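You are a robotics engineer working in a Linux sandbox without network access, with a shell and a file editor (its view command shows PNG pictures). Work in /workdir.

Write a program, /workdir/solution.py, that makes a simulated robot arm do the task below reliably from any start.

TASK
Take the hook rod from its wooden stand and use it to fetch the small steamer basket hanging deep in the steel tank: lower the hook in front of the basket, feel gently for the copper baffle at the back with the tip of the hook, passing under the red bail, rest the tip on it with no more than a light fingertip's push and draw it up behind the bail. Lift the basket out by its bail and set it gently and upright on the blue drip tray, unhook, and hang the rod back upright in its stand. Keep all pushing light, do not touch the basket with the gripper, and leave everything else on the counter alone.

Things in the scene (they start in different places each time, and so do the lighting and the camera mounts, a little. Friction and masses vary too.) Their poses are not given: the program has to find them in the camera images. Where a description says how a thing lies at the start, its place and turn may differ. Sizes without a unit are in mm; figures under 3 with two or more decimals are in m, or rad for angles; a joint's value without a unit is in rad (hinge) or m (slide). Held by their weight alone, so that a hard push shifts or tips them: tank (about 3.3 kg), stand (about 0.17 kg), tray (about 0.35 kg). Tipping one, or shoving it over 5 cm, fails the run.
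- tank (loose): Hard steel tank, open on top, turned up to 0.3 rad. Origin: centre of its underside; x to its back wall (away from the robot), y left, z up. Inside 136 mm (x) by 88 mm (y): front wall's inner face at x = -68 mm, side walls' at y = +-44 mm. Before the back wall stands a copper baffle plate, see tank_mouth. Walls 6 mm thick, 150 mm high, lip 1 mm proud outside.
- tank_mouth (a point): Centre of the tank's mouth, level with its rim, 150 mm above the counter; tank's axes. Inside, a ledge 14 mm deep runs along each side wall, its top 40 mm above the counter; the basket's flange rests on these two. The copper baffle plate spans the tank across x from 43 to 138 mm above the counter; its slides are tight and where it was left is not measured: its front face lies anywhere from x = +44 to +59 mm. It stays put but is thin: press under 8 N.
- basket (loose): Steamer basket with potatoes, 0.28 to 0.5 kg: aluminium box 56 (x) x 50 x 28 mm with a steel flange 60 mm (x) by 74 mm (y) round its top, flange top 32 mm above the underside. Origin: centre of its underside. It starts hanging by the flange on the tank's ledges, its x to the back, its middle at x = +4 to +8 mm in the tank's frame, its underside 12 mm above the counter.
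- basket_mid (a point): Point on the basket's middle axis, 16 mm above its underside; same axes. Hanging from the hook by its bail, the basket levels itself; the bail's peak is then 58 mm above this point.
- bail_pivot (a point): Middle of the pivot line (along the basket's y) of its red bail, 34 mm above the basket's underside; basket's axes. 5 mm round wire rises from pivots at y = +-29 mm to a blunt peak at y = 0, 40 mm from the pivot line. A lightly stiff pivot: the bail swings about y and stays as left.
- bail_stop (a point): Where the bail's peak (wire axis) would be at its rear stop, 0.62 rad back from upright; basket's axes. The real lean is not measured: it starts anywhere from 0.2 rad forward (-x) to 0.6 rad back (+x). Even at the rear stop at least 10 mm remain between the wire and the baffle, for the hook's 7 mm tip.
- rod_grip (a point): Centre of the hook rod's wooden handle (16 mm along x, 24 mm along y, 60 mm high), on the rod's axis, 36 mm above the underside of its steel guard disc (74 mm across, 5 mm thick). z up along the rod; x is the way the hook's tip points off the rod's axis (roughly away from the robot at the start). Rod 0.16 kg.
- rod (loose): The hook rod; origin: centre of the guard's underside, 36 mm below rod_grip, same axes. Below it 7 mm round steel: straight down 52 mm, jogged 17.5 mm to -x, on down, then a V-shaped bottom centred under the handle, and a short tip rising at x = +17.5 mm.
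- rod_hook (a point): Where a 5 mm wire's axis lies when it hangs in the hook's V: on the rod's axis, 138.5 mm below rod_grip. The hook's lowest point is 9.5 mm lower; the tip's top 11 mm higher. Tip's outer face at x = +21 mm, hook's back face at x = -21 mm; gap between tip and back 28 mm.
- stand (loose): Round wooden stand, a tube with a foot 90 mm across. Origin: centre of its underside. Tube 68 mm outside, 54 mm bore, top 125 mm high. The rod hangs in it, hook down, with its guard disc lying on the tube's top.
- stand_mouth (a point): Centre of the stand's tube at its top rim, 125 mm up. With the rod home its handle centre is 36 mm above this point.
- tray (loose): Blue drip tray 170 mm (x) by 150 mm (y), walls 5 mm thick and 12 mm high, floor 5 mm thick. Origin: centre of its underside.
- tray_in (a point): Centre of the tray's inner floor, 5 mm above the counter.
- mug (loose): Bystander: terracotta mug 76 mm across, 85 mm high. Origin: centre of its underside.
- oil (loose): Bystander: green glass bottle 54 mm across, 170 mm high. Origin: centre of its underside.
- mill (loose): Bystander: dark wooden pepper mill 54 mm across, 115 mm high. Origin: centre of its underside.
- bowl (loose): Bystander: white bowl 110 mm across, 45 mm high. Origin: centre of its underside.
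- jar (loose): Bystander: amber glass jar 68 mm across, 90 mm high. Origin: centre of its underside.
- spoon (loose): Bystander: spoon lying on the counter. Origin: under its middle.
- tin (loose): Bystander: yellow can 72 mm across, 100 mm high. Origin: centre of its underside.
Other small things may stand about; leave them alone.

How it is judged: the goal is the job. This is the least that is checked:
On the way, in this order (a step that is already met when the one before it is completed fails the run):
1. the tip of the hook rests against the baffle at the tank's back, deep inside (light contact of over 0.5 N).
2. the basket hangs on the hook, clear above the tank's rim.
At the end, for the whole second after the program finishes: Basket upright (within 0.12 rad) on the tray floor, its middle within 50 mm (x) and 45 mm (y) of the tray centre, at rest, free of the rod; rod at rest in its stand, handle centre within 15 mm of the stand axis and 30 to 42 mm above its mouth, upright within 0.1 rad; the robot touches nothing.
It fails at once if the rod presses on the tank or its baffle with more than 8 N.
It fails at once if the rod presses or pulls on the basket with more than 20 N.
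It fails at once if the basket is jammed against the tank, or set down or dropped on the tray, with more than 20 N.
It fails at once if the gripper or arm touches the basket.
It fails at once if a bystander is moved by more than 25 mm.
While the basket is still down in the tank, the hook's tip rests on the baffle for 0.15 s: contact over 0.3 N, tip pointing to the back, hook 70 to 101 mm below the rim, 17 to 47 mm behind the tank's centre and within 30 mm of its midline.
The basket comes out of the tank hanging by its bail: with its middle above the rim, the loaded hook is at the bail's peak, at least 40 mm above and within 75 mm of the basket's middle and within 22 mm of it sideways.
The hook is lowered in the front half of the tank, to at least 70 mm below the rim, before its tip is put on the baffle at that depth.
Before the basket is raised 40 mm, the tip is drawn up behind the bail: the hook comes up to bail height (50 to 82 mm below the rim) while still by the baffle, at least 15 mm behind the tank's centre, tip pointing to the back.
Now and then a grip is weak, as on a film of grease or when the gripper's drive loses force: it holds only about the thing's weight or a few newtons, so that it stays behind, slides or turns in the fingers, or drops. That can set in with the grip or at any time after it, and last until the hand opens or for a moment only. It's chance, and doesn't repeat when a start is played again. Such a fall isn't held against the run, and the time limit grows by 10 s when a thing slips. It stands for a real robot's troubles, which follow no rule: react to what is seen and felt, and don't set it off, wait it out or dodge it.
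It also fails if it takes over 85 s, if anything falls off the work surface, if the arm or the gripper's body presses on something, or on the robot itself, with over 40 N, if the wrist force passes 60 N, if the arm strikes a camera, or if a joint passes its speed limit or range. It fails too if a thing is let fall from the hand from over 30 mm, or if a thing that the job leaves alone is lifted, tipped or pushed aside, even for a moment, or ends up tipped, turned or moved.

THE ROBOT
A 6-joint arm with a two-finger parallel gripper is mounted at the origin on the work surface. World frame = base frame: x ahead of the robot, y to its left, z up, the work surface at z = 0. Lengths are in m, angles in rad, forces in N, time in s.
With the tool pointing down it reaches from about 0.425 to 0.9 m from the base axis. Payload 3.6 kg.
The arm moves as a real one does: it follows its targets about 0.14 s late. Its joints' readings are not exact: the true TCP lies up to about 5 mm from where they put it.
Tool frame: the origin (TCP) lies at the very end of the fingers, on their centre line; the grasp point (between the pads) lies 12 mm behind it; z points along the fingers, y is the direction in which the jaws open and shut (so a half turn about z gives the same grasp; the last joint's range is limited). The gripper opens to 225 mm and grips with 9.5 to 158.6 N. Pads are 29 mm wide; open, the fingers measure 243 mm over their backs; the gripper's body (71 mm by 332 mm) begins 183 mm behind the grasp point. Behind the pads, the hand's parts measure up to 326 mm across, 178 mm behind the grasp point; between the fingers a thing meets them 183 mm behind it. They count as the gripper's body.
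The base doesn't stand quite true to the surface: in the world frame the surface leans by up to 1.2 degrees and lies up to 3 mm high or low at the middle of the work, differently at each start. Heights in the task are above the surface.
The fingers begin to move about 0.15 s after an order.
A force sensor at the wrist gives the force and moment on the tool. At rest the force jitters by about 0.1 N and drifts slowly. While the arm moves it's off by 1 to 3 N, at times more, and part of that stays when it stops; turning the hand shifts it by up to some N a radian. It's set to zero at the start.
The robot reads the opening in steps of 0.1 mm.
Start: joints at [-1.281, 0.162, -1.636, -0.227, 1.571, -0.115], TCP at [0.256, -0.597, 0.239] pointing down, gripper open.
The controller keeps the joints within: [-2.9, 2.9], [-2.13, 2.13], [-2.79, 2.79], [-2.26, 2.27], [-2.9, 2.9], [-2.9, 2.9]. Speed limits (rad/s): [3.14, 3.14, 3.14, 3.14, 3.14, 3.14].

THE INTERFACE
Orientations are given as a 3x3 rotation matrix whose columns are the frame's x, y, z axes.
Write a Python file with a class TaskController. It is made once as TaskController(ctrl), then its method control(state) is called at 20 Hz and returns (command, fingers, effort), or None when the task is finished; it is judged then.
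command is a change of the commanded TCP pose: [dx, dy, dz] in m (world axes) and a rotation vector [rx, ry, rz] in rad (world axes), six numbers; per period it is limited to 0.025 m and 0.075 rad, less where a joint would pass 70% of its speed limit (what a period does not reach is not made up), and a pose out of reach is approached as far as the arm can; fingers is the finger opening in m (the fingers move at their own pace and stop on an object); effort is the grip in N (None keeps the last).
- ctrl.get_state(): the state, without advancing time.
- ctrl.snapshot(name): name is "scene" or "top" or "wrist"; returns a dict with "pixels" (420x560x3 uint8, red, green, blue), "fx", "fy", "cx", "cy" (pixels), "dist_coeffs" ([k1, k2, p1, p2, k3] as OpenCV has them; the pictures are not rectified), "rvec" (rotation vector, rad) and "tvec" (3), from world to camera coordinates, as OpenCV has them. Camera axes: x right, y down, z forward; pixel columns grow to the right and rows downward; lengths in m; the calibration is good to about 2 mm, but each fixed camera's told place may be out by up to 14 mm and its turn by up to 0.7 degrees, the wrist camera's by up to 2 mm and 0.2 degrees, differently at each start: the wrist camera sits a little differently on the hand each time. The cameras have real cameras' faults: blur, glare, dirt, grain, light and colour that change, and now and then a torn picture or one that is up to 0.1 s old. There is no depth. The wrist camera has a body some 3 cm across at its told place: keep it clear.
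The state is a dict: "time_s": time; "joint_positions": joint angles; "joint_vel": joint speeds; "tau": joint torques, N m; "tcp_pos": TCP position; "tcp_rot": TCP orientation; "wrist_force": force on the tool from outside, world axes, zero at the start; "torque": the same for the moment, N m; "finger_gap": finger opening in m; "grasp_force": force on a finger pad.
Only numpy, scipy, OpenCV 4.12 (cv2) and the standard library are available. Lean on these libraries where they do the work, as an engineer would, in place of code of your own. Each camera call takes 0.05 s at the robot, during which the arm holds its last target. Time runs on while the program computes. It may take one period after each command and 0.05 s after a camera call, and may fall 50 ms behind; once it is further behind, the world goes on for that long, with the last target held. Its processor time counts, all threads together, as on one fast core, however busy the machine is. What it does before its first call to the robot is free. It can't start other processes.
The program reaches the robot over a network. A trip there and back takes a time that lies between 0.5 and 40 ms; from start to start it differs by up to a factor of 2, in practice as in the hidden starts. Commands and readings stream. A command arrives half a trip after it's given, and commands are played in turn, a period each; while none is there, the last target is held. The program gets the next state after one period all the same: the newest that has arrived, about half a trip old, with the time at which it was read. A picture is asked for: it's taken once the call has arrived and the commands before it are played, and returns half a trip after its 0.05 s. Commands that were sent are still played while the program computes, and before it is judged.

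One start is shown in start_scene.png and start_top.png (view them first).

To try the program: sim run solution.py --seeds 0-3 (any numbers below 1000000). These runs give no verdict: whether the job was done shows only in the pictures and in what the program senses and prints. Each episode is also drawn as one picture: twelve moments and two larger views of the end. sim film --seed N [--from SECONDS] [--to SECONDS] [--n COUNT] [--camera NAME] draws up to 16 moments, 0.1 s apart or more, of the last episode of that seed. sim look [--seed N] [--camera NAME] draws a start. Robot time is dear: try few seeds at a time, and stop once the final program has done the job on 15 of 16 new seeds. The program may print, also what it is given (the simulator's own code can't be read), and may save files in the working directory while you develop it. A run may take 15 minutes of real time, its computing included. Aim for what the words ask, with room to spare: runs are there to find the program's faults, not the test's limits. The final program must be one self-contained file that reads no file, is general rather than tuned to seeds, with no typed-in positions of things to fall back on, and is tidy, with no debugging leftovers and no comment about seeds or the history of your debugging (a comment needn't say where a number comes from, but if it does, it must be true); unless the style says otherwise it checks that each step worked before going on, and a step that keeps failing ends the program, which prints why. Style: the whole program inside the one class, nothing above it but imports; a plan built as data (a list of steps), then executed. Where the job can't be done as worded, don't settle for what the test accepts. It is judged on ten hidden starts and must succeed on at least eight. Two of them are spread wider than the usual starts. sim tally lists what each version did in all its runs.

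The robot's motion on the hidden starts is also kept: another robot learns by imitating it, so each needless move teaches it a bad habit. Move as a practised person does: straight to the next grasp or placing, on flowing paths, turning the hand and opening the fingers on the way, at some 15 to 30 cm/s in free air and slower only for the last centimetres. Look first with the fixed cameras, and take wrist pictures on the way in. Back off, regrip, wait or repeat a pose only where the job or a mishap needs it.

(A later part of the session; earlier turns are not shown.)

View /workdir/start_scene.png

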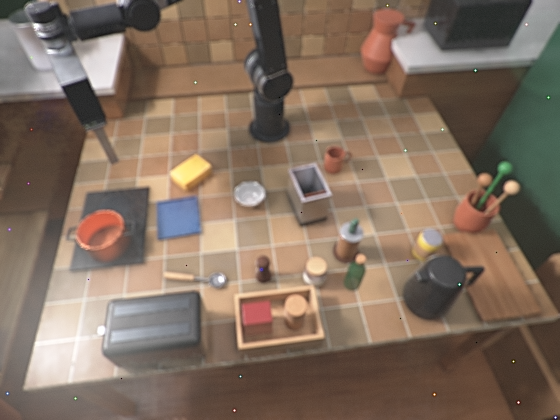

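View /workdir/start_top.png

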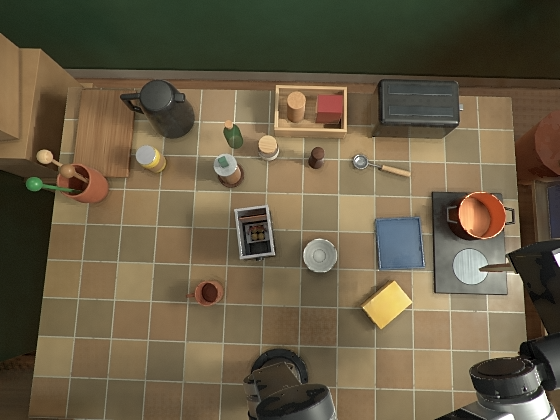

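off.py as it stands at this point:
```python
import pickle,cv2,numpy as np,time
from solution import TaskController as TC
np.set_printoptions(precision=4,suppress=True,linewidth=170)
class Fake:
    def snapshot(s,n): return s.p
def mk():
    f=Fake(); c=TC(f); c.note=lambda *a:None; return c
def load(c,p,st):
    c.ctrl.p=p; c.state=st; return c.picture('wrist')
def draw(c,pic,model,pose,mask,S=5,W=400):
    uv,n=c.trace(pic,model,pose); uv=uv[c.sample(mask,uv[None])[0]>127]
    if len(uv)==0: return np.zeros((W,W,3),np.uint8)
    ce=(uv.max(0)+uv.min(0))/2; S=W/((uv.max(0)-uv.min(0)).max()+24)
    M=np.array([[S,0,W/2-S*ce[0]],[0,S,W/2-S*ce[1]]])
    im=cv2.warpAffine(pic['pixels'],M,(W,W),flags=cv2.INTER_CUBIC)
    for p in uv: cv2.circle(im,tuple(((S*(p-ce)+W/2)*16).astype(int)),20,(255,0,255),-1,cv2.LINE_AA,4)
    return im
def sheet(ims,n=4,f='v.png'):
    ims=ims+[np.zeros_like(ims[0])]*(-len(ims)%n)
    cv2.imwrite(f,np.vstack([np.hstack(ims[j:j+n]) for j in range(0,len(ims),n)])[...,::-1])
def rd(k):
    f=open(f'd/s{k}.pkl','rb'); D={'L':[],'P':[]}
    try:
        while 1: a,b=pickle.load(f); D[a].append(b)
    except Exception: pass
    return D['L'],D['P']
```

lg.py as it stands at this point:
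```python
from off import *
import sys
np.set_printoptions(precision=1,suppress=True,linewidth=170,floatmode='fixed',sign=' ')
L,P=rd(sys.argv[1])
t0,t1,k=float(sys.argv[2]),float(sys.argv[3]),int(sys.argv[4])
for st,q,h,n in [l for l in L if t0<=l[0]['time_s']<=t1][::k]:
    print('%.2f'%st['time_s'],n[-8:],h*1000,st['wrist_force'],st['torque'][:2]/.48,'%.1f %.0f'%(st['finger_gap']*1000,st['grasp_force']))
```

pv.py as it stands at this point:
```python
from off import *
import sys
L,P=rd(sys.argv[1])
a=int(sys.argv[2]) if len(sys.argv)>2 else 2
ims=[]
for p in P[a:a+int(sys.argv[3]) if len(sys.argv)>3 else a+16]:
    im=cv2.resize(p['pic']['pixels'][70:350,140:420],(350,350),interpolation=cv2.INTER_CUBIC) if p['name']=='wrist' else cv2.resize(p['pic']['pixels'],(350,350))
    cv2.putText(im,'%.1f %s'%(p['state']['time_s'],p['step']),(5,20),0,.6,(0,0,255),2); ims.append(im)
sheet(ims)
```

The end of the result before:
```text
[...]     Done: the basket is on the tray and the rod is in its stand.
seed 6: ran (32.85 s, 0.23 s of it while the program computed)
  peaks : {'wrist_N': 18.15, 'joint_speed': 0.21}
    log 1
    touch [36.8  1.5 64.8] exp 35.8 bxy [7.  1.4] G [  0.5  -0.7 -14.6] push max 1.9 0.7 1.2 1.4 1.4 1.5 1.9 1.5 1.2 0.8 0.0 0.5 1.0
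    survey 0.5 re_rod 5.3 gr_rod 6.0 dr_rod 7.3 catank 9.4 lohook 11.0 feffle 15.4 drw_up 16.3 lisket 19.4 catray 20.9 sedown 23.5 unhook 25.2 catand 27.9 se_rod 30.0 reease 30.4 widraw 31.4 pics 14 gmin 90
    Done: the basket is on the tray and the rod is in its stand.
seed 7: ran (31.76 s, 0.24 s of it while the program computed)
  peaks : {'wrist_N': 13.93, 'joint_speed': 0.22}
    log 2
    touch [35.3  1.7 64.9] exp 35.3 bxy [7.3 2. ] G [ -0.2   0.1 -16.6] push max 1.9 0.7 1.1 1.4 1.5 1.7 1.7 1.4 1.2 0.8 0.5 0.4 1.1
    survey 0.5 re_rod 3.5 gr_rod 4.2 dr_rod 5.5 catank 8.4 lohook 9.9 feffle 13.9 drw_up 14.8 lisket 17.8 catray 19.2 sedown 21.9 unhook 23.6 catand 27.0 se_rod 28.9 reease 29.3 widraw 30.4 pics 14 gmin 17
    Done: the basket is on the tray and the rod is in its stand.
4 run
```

```bash
cd /workdir; python3 - <<'E'
from off import *
for k in (1,2,3,4):
    L,P=rd(k); F=np.array([l[0]['wrist_force'] for l in L]); d=np.linalg.norm(F-F[len(F)//2],axis=1)
    print(k,[(round(L[i][0]['time_s'],2),L[i][3],F[i].round(1)) for i in np.argsort(-np.linalg.norm(F,axis=1))[:3]],[(round(l[0]['time_s'],2),round(l[0]['grasp_force'])) for l in L if l[0]['grasp_force']<80 and 6.5<l[0]['time_s']<27])
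E
python3 lg.py 4 9.4 28.6 3; ls pics | tail -8
```

```text
1 [(30.19, 'release', array([-8.8,  0.1, 18.3])), (30.14, 'release', array([-8.1, -2. , 17.9])), (30.09, 'release', array([-7.7, -1.9, 15.8]))] []
2 [(29.05, 'release', array([-4.1,  2.9, 14. ])), (29.1, 'release', array([-3.5,  3. , 14. ])), (29.0, 'release', array([-4.1,  2.6, 12.4]))] []
3 [(30.85, 'release', array([-3.5, -4. , 12.1])), (30.8, 'release', array([-3.6, -3.5, 11.1])), (6.8, 'draw_rod', array([ 0.7, -1. , 10.3]))] []
4 [(28.14, 'release', array([-0.2,  0.5, 17.4])), (28.19, 'release', array([ 0.6,  0.7, 17.4])), (28.09, 'release', array([ 0.1,  0.4, 15.8]))] []
9.42 wer_hook [-35.2   0.2  69.5] [ 2.4 -1.0 -2.7] [-0.1 -0.1] 23.5 90
9.57 l_baffle [-35.7   0.2  65.3] [ 2.4 -1.5 -1.2] [-0.1 -0.2] 23.5 90
9.81 l_baffle [-35.9   0.2  64.2] [ 2.6 -1.5 -1.1] [-0.1 -0.1] 23.5 90
9.96 l_baffle [-35.6  -0.2  63.2] [ 2.2 -1.7 -0.6] [-0.1 -0.1] 23.5 90
10.11 l_baffle [-35.9  -0.6  59.0] [ 0.8 -1.2 -3.1] [-0.1  0.2] 23.5 90
10.26 l_baffle [-29.1  -0.4  58.6] [ 2.5 -1.1 -1.2] [-0.1 -0.2] 23.5 90
10.41 l_baffle [-20.5  -0.0  59.4] [ 2.0 -1.3 -1.6] [-0.1 -0.2] 23.5 90
10.56 l_baffle [-13.1   0.3  59.3] [ 2.6 -1.6 -1.6] [-0.1 -0.2] 23.5 90
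10.71 l_baffle [-6.1  0.5 59.1] [ 2.3 -1.5 -1.5] [-0.1 -0.1] 23.5 90
10.86 l_baffle [  1.0   0.8  59.4] [ 2.2 -1.3 -1.4] [-0.1 -0.1] 23.5 90
11.01 l_baffle [  8.2   1.0  59.8] [ 2.3 -1.1 -1.1] [-0.1 -0.2] 23.5 90
11.16 l_baffle [ 14.2   1.3  60.2] [ 2.6 -1.6 -1.1] [-0.1 -0.2] 23.5 90
11.31 l_baffle [ 17.9   1.4  61.0] [ 2.9 -1.5 -0.8] [-0.1 -0.3] 23.5 90
11.46 l_baffle [ 18.1   1.3  61.3] [ 2.3 -1.3 -1.4] [-0.1 -0.1] 23.5 90
11.61 l_baffle [ 18.6   1.2  61.9] [ 2.2 -1.3 -1.4] [-0.1 -0.1] 23.5 90
11.76 l_baffle [ 19.3   1.2  62.5] [ 2.4 -1.2 -1.3] [-0.1 -0.2] 23.5 90
11.91 l_baffle [ 19.7   1.2  62.8] [ 2.3 -1.4 -1.3] [-0.1 -0.2] 23.5 90
12.06 l_baffle [ 20.1   1.1  63.0] [ 2.3 -1.3 -1.4] [-0.1 -0.1] 23.5 90
12.21 l_baffle [ 20.5   1.2  63.3] [ 2.3 -1.3 -1.4] [-0.1 -0.1] 23.5 90
12.36 l_baffle [ 20.9   1.2  63.6] [ 2.5 -1.4 -1.3] [-0.1 -0.2] 23.5 90
12.51 l_baffle [ 21.3   1.1  63.8] [ 2.5 -1.4 -1.3] [-0.1 -0.1] 23.5 90
12.66 l_baffle [ 21.8   1.2  64.1] [ 2.4 -1.2 -1.3] [-0.1 -0.1] 23.5 90
12.81 l_baffle [ 22.2   1.1  64.3] [ 2.4 -1.4 -1.2] [-0.1 -0.1] 23.5 90
12.96 l_baffle [ 22.7   1.1  64.6] [ 2.3 -1.4 -1.3] [-0.1 -0.1] 23.5 90
13.11 l_baffle [ 23.1   1.2  64.9] [ 2.3 -1.3 -1.4] [-0.1 -0.2] 23.5 90
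13.26 l_baffle [ 23.6   1.1  65.0] [ 2.3 -1.2 -1.3] [-0.1 -0.1] 23.5 90
13.41 l_baffle [ 24.0   1.1  65.0] [ 1.8 -1.1 -1.0] [ 0.1  0.5] 23.5 90
13.56 l_baffle [ 24.2   1.1  64.8] [ 0.8 -0.9 -1.1] [ 0.3  1.4] 23.5 90
13.71 draw_up [ 24.4   1.1  64.8] [ 0.3 -0.7 -0.9] [ 0.4  1.8] 23.5 90
13.86 draw_up [ 24.5   1.1  64.8] [ 0.2 -0.9 -1.6] [ 0.4  1.9] 23.5 90
14.01 draw_up [ 24.4   1.1  65.1] [ 0.8 -0.8 -1.5] [ 0.3  1.4] 23.5 90
14.16 draw_up [ 24.3   1.1  65.8] [ 1.5 -1.0 -1.5] [ 0.1  0.8] 23.5 90
14.31 draw_up [ 24.1   0.8  66.8] [ 2.2 -1.2 -1.6] [-0.1 -0.1] 23.5 90
14.46 draw_up [ 24.0   0.7  69.0] [ 2.4 -1.8 -1.2] [-0.1 -0.2] 23.5 90
14.61 t_basket [ 24.4   0.8  72.6] [ 1.3 -1.3 -1.4] [ 0.2  0.9] 23.5 90
14.76 t_basket [ 24.6   0.8  75.4] [ 0.4 -1.1 -1.1] [ 0.4  1.9] 23.5 90
14.91 t_basket [ 24.4   0.8  76.9] [ 1.7 -0.6 -3.4] [ 0.7  0.9] 23.5 90
15.06 t_basket [ 24.3   0.8  81.0] [ 2.4 -1.6 -3.9] [-0.0  0.1] 23.5 90
15.21 t_basket [ 20.3   0.3  83.9] [ 2.9 -1.8 -4.0] [-0.2 -0.1] 23.5 90
15.36 t_basket [13.8 -0.5 84.2] [ 2.2 -1.7 -5.1] [-0.1  0.1] 23.5 90
15.51 t_basket [ 8.9 -0.9 85.5] [ 2.5 -1.5 -4.1] [-0.1 -0.2] 23.5 90
15.66 t_basket [ 5.0 -0.5 88.0] [ 1.8 -1.6 -5.9] [-0.0  0.1] 23.5 90
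15.81 t_basket [  7.5   0.3  96.1] [ 2.0 -1.3 -4.4] [-0.1 -0.0] 23.5 90
15.96 t_basket [   8.6    0.7  103.0] [ 2.8 -1.4 -4.8] [-0.1 -0.3] 23.5 90
16.21 t_basket [   9.1    0.8  108.2] [ 1.9 -1.4 -4.6] [-0.1  0.0] 23.5 90
16.36 t_basket [   9.0    0.8  108.9] [ 2.2 -1.4 -5.8] [-0.1 -0.2] 23.5 90
16.51 t_basket [   8.9    0.8  115.2] [ 2.4 -1.3 -6.5] [-0.1 -0.2] 23.5 90
16.66 t_basket [   9.1    0.8  131.5] [ 2.7 -1.8 -6.1] [-0.1 -0.0] 23.5 90
16.81 t_basket [   9.5    0.9  153.9] [ 2.1 -1.2 -4.3] [-0.1 -0.2] 23.5 90
16.96 t_basket [   9.5    0.9  177.3] [ 2.4 -1.2 -4.1] [-0.1 -0.2] 23.5 90
17.11 t_basket [   9.4    0.8  200.7] [ 2.1 -1.5 -5.1] [-0.1  0.0] 23.5 90
17.26 t_basket [   9.3    0.8  224.7] [ 2.7 -1.8 -4.9] [-0.1 -0.1] 23.5 90
17.41 _to_tray [   9.5    0.9  249.8] [ 2.5 -2.0 -3.6] [-0.1 -0.1] 23.5 90
17.56 _to_tray [   9.6    0.9  267.8] [ 2.0 -0.9 -1.7] [-0.1  0.1] 23.5 90
17.71 _to_tray [   6.6    4.2  271.6] [ 2.4 -3.2 -3.4] [-0.7 -0.0] 23.5 90
17.86 _to_tray [   1.0   17.6  270.8] [ 4.5 -3.8 -4.7] [-0.9 -0.7] 23.5 90
18.01 _to_tray [-11.9  40.1 270.5] [ 3.1 -2.4 -4.5] [-0.4 -0.2] 23.5 90
18.16 _to_tray [-28.2  67.3 270.5] [ 3.1 -1.3 -4.4] [-0.1 -0.1] 23.5 90
18.31 _to_tray [-45.1  95.4 270.6] [ 1.7 -2.4 -5.8] [-0.1 -0.0] 23.5 90
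18.46 _to_tray [-61.9 123.6 270.7] [ 1.7 -1.3 -4.1] [-0.1 -0.2] 23.5 90
18.61 _to_tray [-78.7 151.4 270.7] [ 2.4 -0.7 -4.2] [ 0.1 -0.2] 23.5 90
18.76 _to_tray [-94.6 175.6 270.7] [ 1.9  0.3 -4.5] [ 0.5  0.1] 23.5 90
19.00 set_down [  5.9  -3.3 270.0] [ 2.0  0.4 -3.9] [ 0.5  0.0] 23.5 90
19.15 set_down [  4.7  -0.7 268.8] [ 2.5 -1.2 -4.8] [-0.0 -0.1] 23.5 90
19.30 set_down [   5.6    0.4  267.0] [ 2.7 -1.9 -0.6] [-0.1 -0.1] 23.5 90
19.45 set_down [   5.4    0.5  249.1] [ 1.8 -0.7 -4.4] [ 0.0 -0.3] 23.5 90
19.60 set_down [   4.4    0.4  224.7] [ 2.1 -2.1 -3.7] [-0.1 -0.2] 23.5 90
19.75 set_down [   3.3    0.2  198.7] [ 1.8 -1.7 -5.0] [-0.1 -0.2] 23.5 90
19.90 set_down [   2.4    0.1  173.0] [ 3.1 -1.8 -4.6] [-0.0 -0.3] 23.5 90
20.05 set_down [   2.2    0.1  149.7] [ 2.6 -1.8 -3.0] [-0.2 -0.0] 23.5 90
20.20 set_down [   1.6    0.1  125.6] [ 2.8 -1.5 -5.0] [-0.1 -0.1] 23.5 90
20.35 set_down [  0.7  -0.0 106.5] [ 2.2 -1.3 -5.3] [-0.1 -0.1] 23.5 90
20.50 set_down [ 0.5 -0.0 95.3] [ 2.0 -1.7 -5.1] [-0.1 -0.0] 23.5 90
20.65 set_down [  0.4   0.0  89.3] [ 2.2 -1.3 -4.4] [-0.1 -0.1] 23.5 90
20.80 set_down [  0.3   0.0  84.4] [ 2.2 -1.7 -4.2] [-0.1 -0.1] 23.5 90
20.95 set_down [ 0.2 -0.0 79.6] [ 2.0 -1.4 -4.6] [-0.1 -0.1] 23.5 90
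21.10 set_down [  0.4   0.1  75.3] [ 2.1 -1.3 -1.0] [-0.1 -0.1] 23.5 90
21.25 set_down [  0.6   0.1  70.9] [ 2.2 -1.3 -1.2] [-0.1 -0.2] 23.5 90
21.40 set_down [  0.3   0.0  67.9] [ 2.4 -1.4 -0.9] [-0.1 -0.1] 23.5 90
21.55 set_down [  0.3   0.0  64.4] [ 2.1 -1.3 -1.1] [-0.1 -0.1] 23.5 90
21.70 unhook [ 0.2 -0.0 60.1] [ 2.3 -1.5 -1.1] [-0.1 -0.1] 23.5 90
21.85 unhook [-0.2 -0.1 56.8] [ 3.1 -2.4 -1.7] [-0.5 -0.4] 23.5 90
22.00 unhook [-5.8  0.7 53.1] [ 3.7 -1.4 -2.6] [-0.2 -0.5] 23.5 90
22.15 unhook [-15.5   3.4  53.6] [ 3.0 -1.2 -1.5] [-0.1 -0.2] 23.5 90
22.30 unhook [-25.6   6.3  55.5] [ 3.0 -1.8 -1.7] [-0.1 -0.1] 23.5 90
22.45 unhook [-34.6   9.2  56.7] [ 1.5 -0.6 -1.6] [-0.0  0.2] 23.5 90
22.60 unhook [-38.4  10.2  57.8] [ 3.2 -1.0 -0.7] [ 0.0 -0.3] 23.5 90
22.75 unhook [-45.3   8.1  61.1] [ 1.1 -1.3 -4.3] [-0.1  0.1] 23.5 90
22.90 unhook [-44.2   8.5  83.0] [ 2.8 -1.8 -2.4] [-0.1 -0.2] 23.5 90
23.05 unhook [-43.6   8.7 111.7] [ 2.4 -1.3 -1.3] [-0.1 -0.2] 23.5 90
23.20 unhook [-43.3   8.8 141.4] [ 2.3 -0.4 -1.5] [-0.1 -0.2] 23.5 90
23.35 to_stand [-82.6 424.2 169.5] [ 2.9 -0.6  0.2] [-0.1 -0.2] 23.5 90
23.60 to_stand [-81.9 424.4 190.9] [ 2.3 -1.5 -1.5] [-0.1 -0.2] 23.5 90
23.75 to_stand [-81.3 423.3 194.3] [ 1.4  1.4 -0.9] [ 0.7  0.1] 23.5 90
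23.90 to_stand [-75.9 407.8 197.5] [ 2.3  1.0 -1.8] [ 0.6  0.1] 23.5 90
24.05 to_stand [-66.3 376.0 201.2] [ 3.8  0.5 -0.1] [ 0.2 -0.1] 23.5 90
24.20 to_stand [-58.6 336.3 201.3] [ 3.0 -1.0 -1.7] [-0.1 -0.1] 23.5 90
24.35 to_stand [-51.2 295.4 201.2] [ 4.2 -1.9 -2.4] [-0.1 -0.2] 23.5 90
24.50 to_stand [-47.0 254.9 200.2] [ 3.6 -1.0 -0.1] [-0.1 -0.2] 23.5 90
24.65 to_stand [-42.5 214.8 198.0] [ 2.9 -0.4 -1.7] [-0.1 -0.1] 23.5 90
24.80 to_stand [-36.2 174.9 197.3] [ 3.0 -1.3 -1.3] [-0.1 -0.2] 23.5 90
24.95 to_stand [-28.3 134.6 197.5] [ 3.0 -2.0 -1.5] [-0.1 -0.2] 23.5 90
25.10 to_stand [-20.5  94.4 197.5] [ 3.7 -2.3 -1.1] [-0.1 -0.2] 23.5 90
25.25 to_stand [-12.8  54.6 197.6] [ 3.6 -1.4 -1.6] [-0.4 -0.3] 23.5 90
25.40 to_stand [ -6.7  22.5 197.3] [ 3.8 -3.3 -1.0] [-0.8 -0.4] 23.5 90
25.55 to_stand [ -1.4   4.9 193.6] [ 2.7 -3.4 -4.2] [-0.4  0.0] 23.5 90
25.70 to_stand [  2.6  -1.0 183.3] [ 3.8 -2.1 -0.7] [-0.2 -0.2] 23.5 90
25.85 seat_rod [  2.9  -2.6 167.7] [ 3.4 -2.0 -3.2] [-0.1 -0.2] 23.5 90
26.09 seat_rod [  2.4  -2.7 161.1] [ 3.3 -1.4 -1.0] [-0.1 -0.2] 23.5 90
26.24 seat_rod [  1.3  -2.1 158.0] [ 3.4 -1.3 -0.0] [-0.2 -0.2] 23.5 90
26.39 seat_rod [ -0.0  -1.4 148.2] [ 2.8 -1.3 -0.8] [-0.1 -0.2] 23.5 90
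26.54 seat_rod [  0.3  -1.6 131.9] [ 3.2 -1.4 -0.7] [-0.1 -0.2] 23.5 90
26.69 seat_rod [  0.1  -1.4 110.5] [ 4.3 -1.5 -1.0] [-0.1 -0.2] 23.5 90
26.84 seat_rod [ 0.1 -1.4 88.7] [ 3.5 -1.4 -1.3] [-0.1 -0.2] 23.5 90
26.99 seat_rod [ 0.1 -1.5 67.0] [ 3.2 -0.8 -0.9] [-0.1 -0.2] 23.5 90
27.14 seat_rod [-0.2 -1.3 46.7] [ 2.6 -0.5 -2.7] [-0.1 -0.2] 23.5 90
27.29 seat_rod [-0.4 -1.2 33.8] [ 3.2 -1.0 -2.5] [-0.1 -0.2] 23.5 90
27.44 seat_rod [ 0.1 -0.9 29.2] [ 3.3 -1.2 -1.6] [-0.1 -0.2] 23.5 90
27.59 seat_rod [ 0.2 -0.9 27.1] [ 3.3 -1.4 -1.0] [-0.1 -0.2] 23.5 90
27.74 seat_rod [ 0.1 -0.9 25.1] [ 3.3 -1.4 -1.0] [-0.1 -0.2] 23.5 90
27.89 seat_rod [ 0.1 -0.8 23.2] [ 3.3 -1.3 -1.0] [-0.1 -0.2] 23.5 90
28.04 release [ 1.2 -1.4 22.5] [ 0.8 -0.2 12.0] [ 0.7  2.1] 23.5 90
28.19 release [ 2.4 -2.0 22.5] [  0.6   0.7  17.4] [ 1.8  2.2] 23.7 43
28.34 release [ 0.8 -1.1 20.3] [ 3.2 -1.9  0.1] [-0.1 -0.2] 39.2 0
28.49 withdraw [  46.9 -183.0   19.8] [ 3.3 -1.8  0.4] [-0.2 -0.2] 59.3 0
film_22_8.png
film_26_4.png
film_26_5.png
film_26_6.png
film_26_7.png
look_1.png
look_2.png
part_0_4.png
```

View /workdir/pics/film_26_5.png

```bash
cd /workdir; python3 lg.py 3 3.2 7.8 2; python3 pv.py 3
```

View /workdir/v.png

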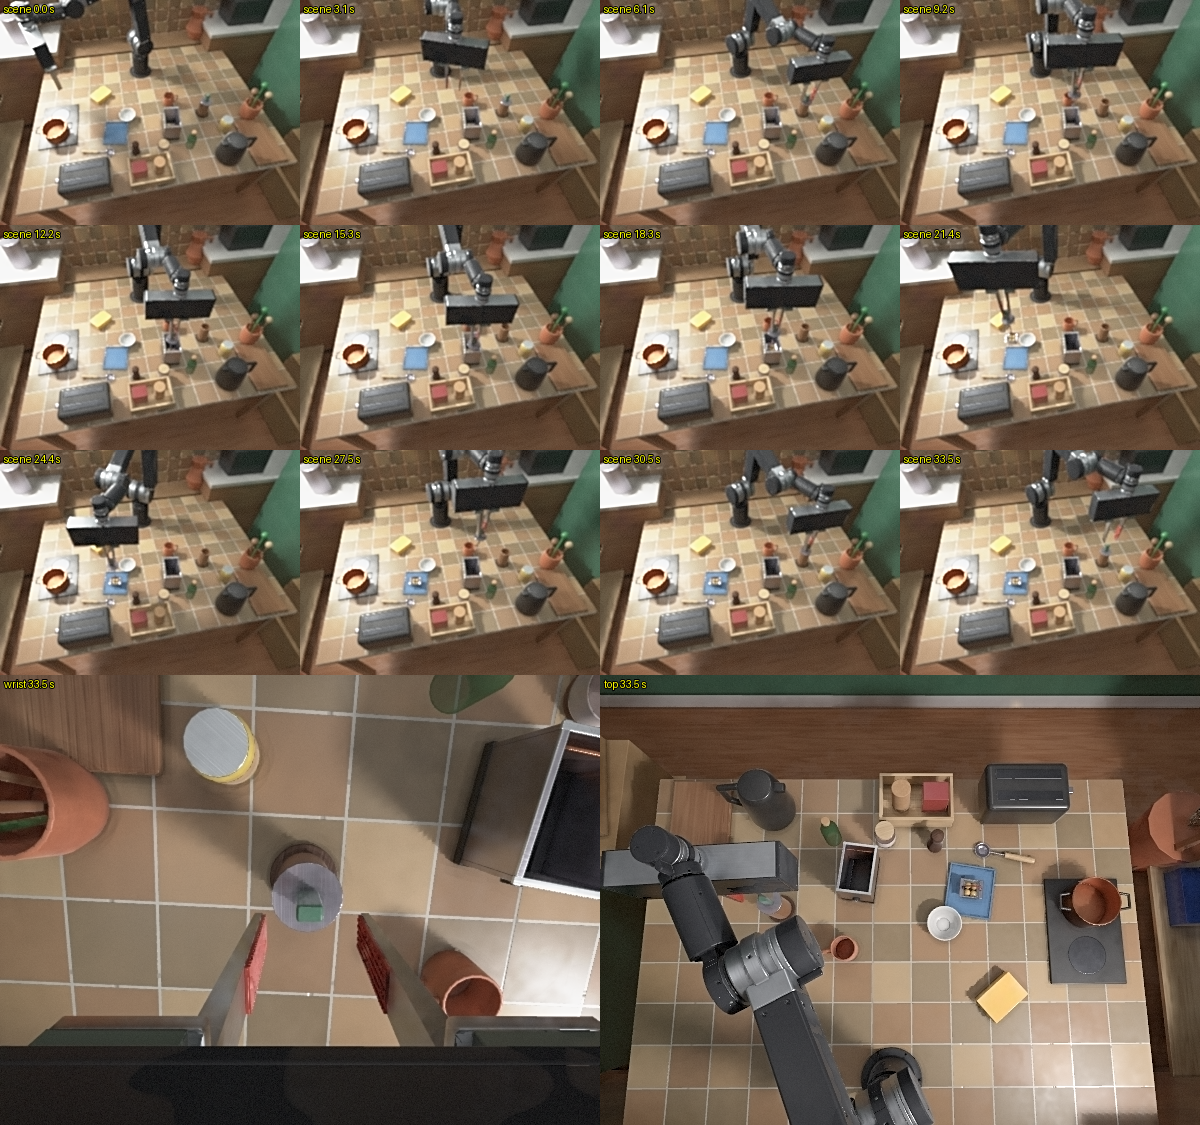

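```text
3.24 each_rod [ 0.0  0.0  0.0] [-1.1 -1.5  1.3] [-0.2  0.1] 70.0 0
3.34 each_rod [ 0.0  0.0  0.0] [-1.8 -1.5  0.7] [-0.2  0.1] 70.0 0
3.44 each_rod [ 0.0  0.0  0.0] [-2.4 -1.9  0.4] [-0.2  0.1] 70.0 0
3.54 each_rod [ 0.0  0.0  0.0] [-1.3 -2.2 -0.0] [-0.2  0.1] 70.0 0
3.64 each_rod [ 0.0  0.0  0.0] [-1.6 -1.4 -0.4] [-0.3  0.2] 70.0 0
3.74 each_rod [ 0.0  0.0  0.0] [-0.6 -2.3 -0.2] [-0.3  0.1] 70.0 0
3.84 each_rod [ 0.0  0.0  0.0] [-1.4 -2.4 -0.7] [-0.2  0.2] 70.0 0
3.94 each_rod [ 0.0  0.0  0.0] [-2.1 -2.1  0.7] [-0.3  0.2] 70.0 0
4.04 each_rod [ 0.0  0.0  0.0] [-0.5 -3.2  1.3] [-0.3  0.2] 70.0 0
4.14 each_rod [ 0.0  0.0  0.0] [-2.5 -1.7 -0.4] [-0.2  0.1] 70.0 0
4.24 each_rod [ 0.0  0.0  0.0] [ 0.1 -0.3  0.4] [ 0.1  0.1] 70.0 0
4.34 each_rod [ 0.0  0.0  0.0] [-1.2 -0.0  1.2] [ 0.2  0.3] 70.0 0
4.53 each_rod [ 0.0  0.0  0.0] [-1.8 -1.4  0.3] [-0.1  0.2] 70.0 0
4.62 each_rod [ 0.0  0.0  0.0] [-1.3 -1.9  0.4] [-0.2  0.2] 70.0 0
4.72 each_rod [ 0.0  0.0  0.0] [-1.5 -2.2  0.7] [-0.3  0.2] 70.0 0
4.83 each_rod [ 0.0  0.0  0.0] [-1.5 -1.9  2.9] [-0.2  0.1] 70.0 0
4.92 each_rod [ 0.0  0.0  0.0] [-1.8 -1.8  0.6] [-0.3  0.2] 70.0 0
5.03 each_rod [ 0.0  0.0  0.0] [-2.0 -1.7  0.3] [-0.3  0.2] 70.0 0
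5.12 each_rod [ 0.0  0.0  0.0] [-1.0 -1.9  0.8] [-0.3  0.2] 70.0 0
5.22 each_rod [ 0.0  0.0  0.0] [-1.6 -2.6  0.5] [-0.3  0.2] 70.0 0
5.33 each_rod [ 0.0  0.0  0.0] [-1.0 -2.1  0.1] [-0.3  0.2] 70.0 0
5.42 each_rod [ 0.0  0.0  0.0] [-1.8 -2.3 -0.9] [-0.3  0.2] 70.0 0
5.53 each_rod [ 0.0  0.0  0.0] [-1.2 -2.3 -1.1] [-0.3  0.2] 70.0 0
5.62 each_rod [ 0.0  0.0  0.0] [-1.6 -2.4 -1.3] [-0.3  0.2] 70.0 0
5.72 grip_rod [ 0.0  0.0  0.0] [-1.4 -2.1 -0.4] [-0.3  0.2] 70.0 0
5.92 grip_rod [ 0.0  0.0  0.0] [-1.7 -2.5  0.4] [-0.3  0.2] 70.0 0
6.02 grip_rod [ 0.0  0.0  0.0] [-1.7 -2.1  0.5] [-0.3  0.2] 69.6 0
6.12 grip_rod [ 0.0  0.0  0.0] [-1.7 -2.0  0.3] [-0.3  0.2] 59.6 0
6.22 grip_rod [ 0.0  0.0  0.0] [-1.5 -2.6  0.4] [-0.4  0.1] 46.5 0
6.32 grip_rod [ 0.0  0.0  0.0] [-1.9 -2.0  0.3] [-0.2  0.2] 33.1 0
6.42 draw_rod [ 0.1 -0.4 22.5] [-3.0 -4.2  6.9] [-0.4  1.7] 23.6 90
6.60 draw_rod [ 0.1 -0.4 22.5] [-1.6 -2.5  3.6] [-0.1  0.3] 23.6 90
6.70 draw_rod [ 0.1 -0.4 22.5] [-1.7 -2.4  3.6] [-0.1  0.3] 23.6 90
6.80 draw_rod [-0.3 -0.6 22.4] [ 0.7 -1.0 10.3] [ 1.4 -1.5] 23.6 90
6.90 draw_rod [-4.7 -2.6 24.8] [-2.5 -2.7 -7.1] [-0.4  0.5] 23.6 90
7.00 draw_rod [-4.5 -2.5 37.6] [-1.0 -2.2 -2.9] [-0.2  0.1] 23.6 90
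7.10 draw_rod [-3.7 -2.1 55.1] [-2.2 -2.5 -2.0] [-0.3  0.1] 23.6 90
7.20 draw_rod [-3.2 -1.9 74.1] [-2.4 -1.7 -1.3] [-0.3  0.1] 23.6 90
7.30 draw_rod [-2.9 -1.7 93.4] [-1.8 -2.5 -1.1] [-0.3  0.1] 23.6 90
7.40 draw_rod [ -2.7  -1.7 112.7] [-1.3 -3.8 -1.1] [-0.3  0.1] 23.6 90
7.50 draw_rod [ -2.4  -1.5 132.0] [-0.6 -2.5 -1.3] [-0.3  0.1] 23.6 90
7.60 draw_rod [ -2.2  -1.4 151.1] [-1.7 -2.6 -1.0] [-0.3  0.1] 23.6 90
7.70 _to_tank [-120.9  251.7  169.9] [-1.5 -2.8  0.1] [-0.3  0.1] 23.6 90
```

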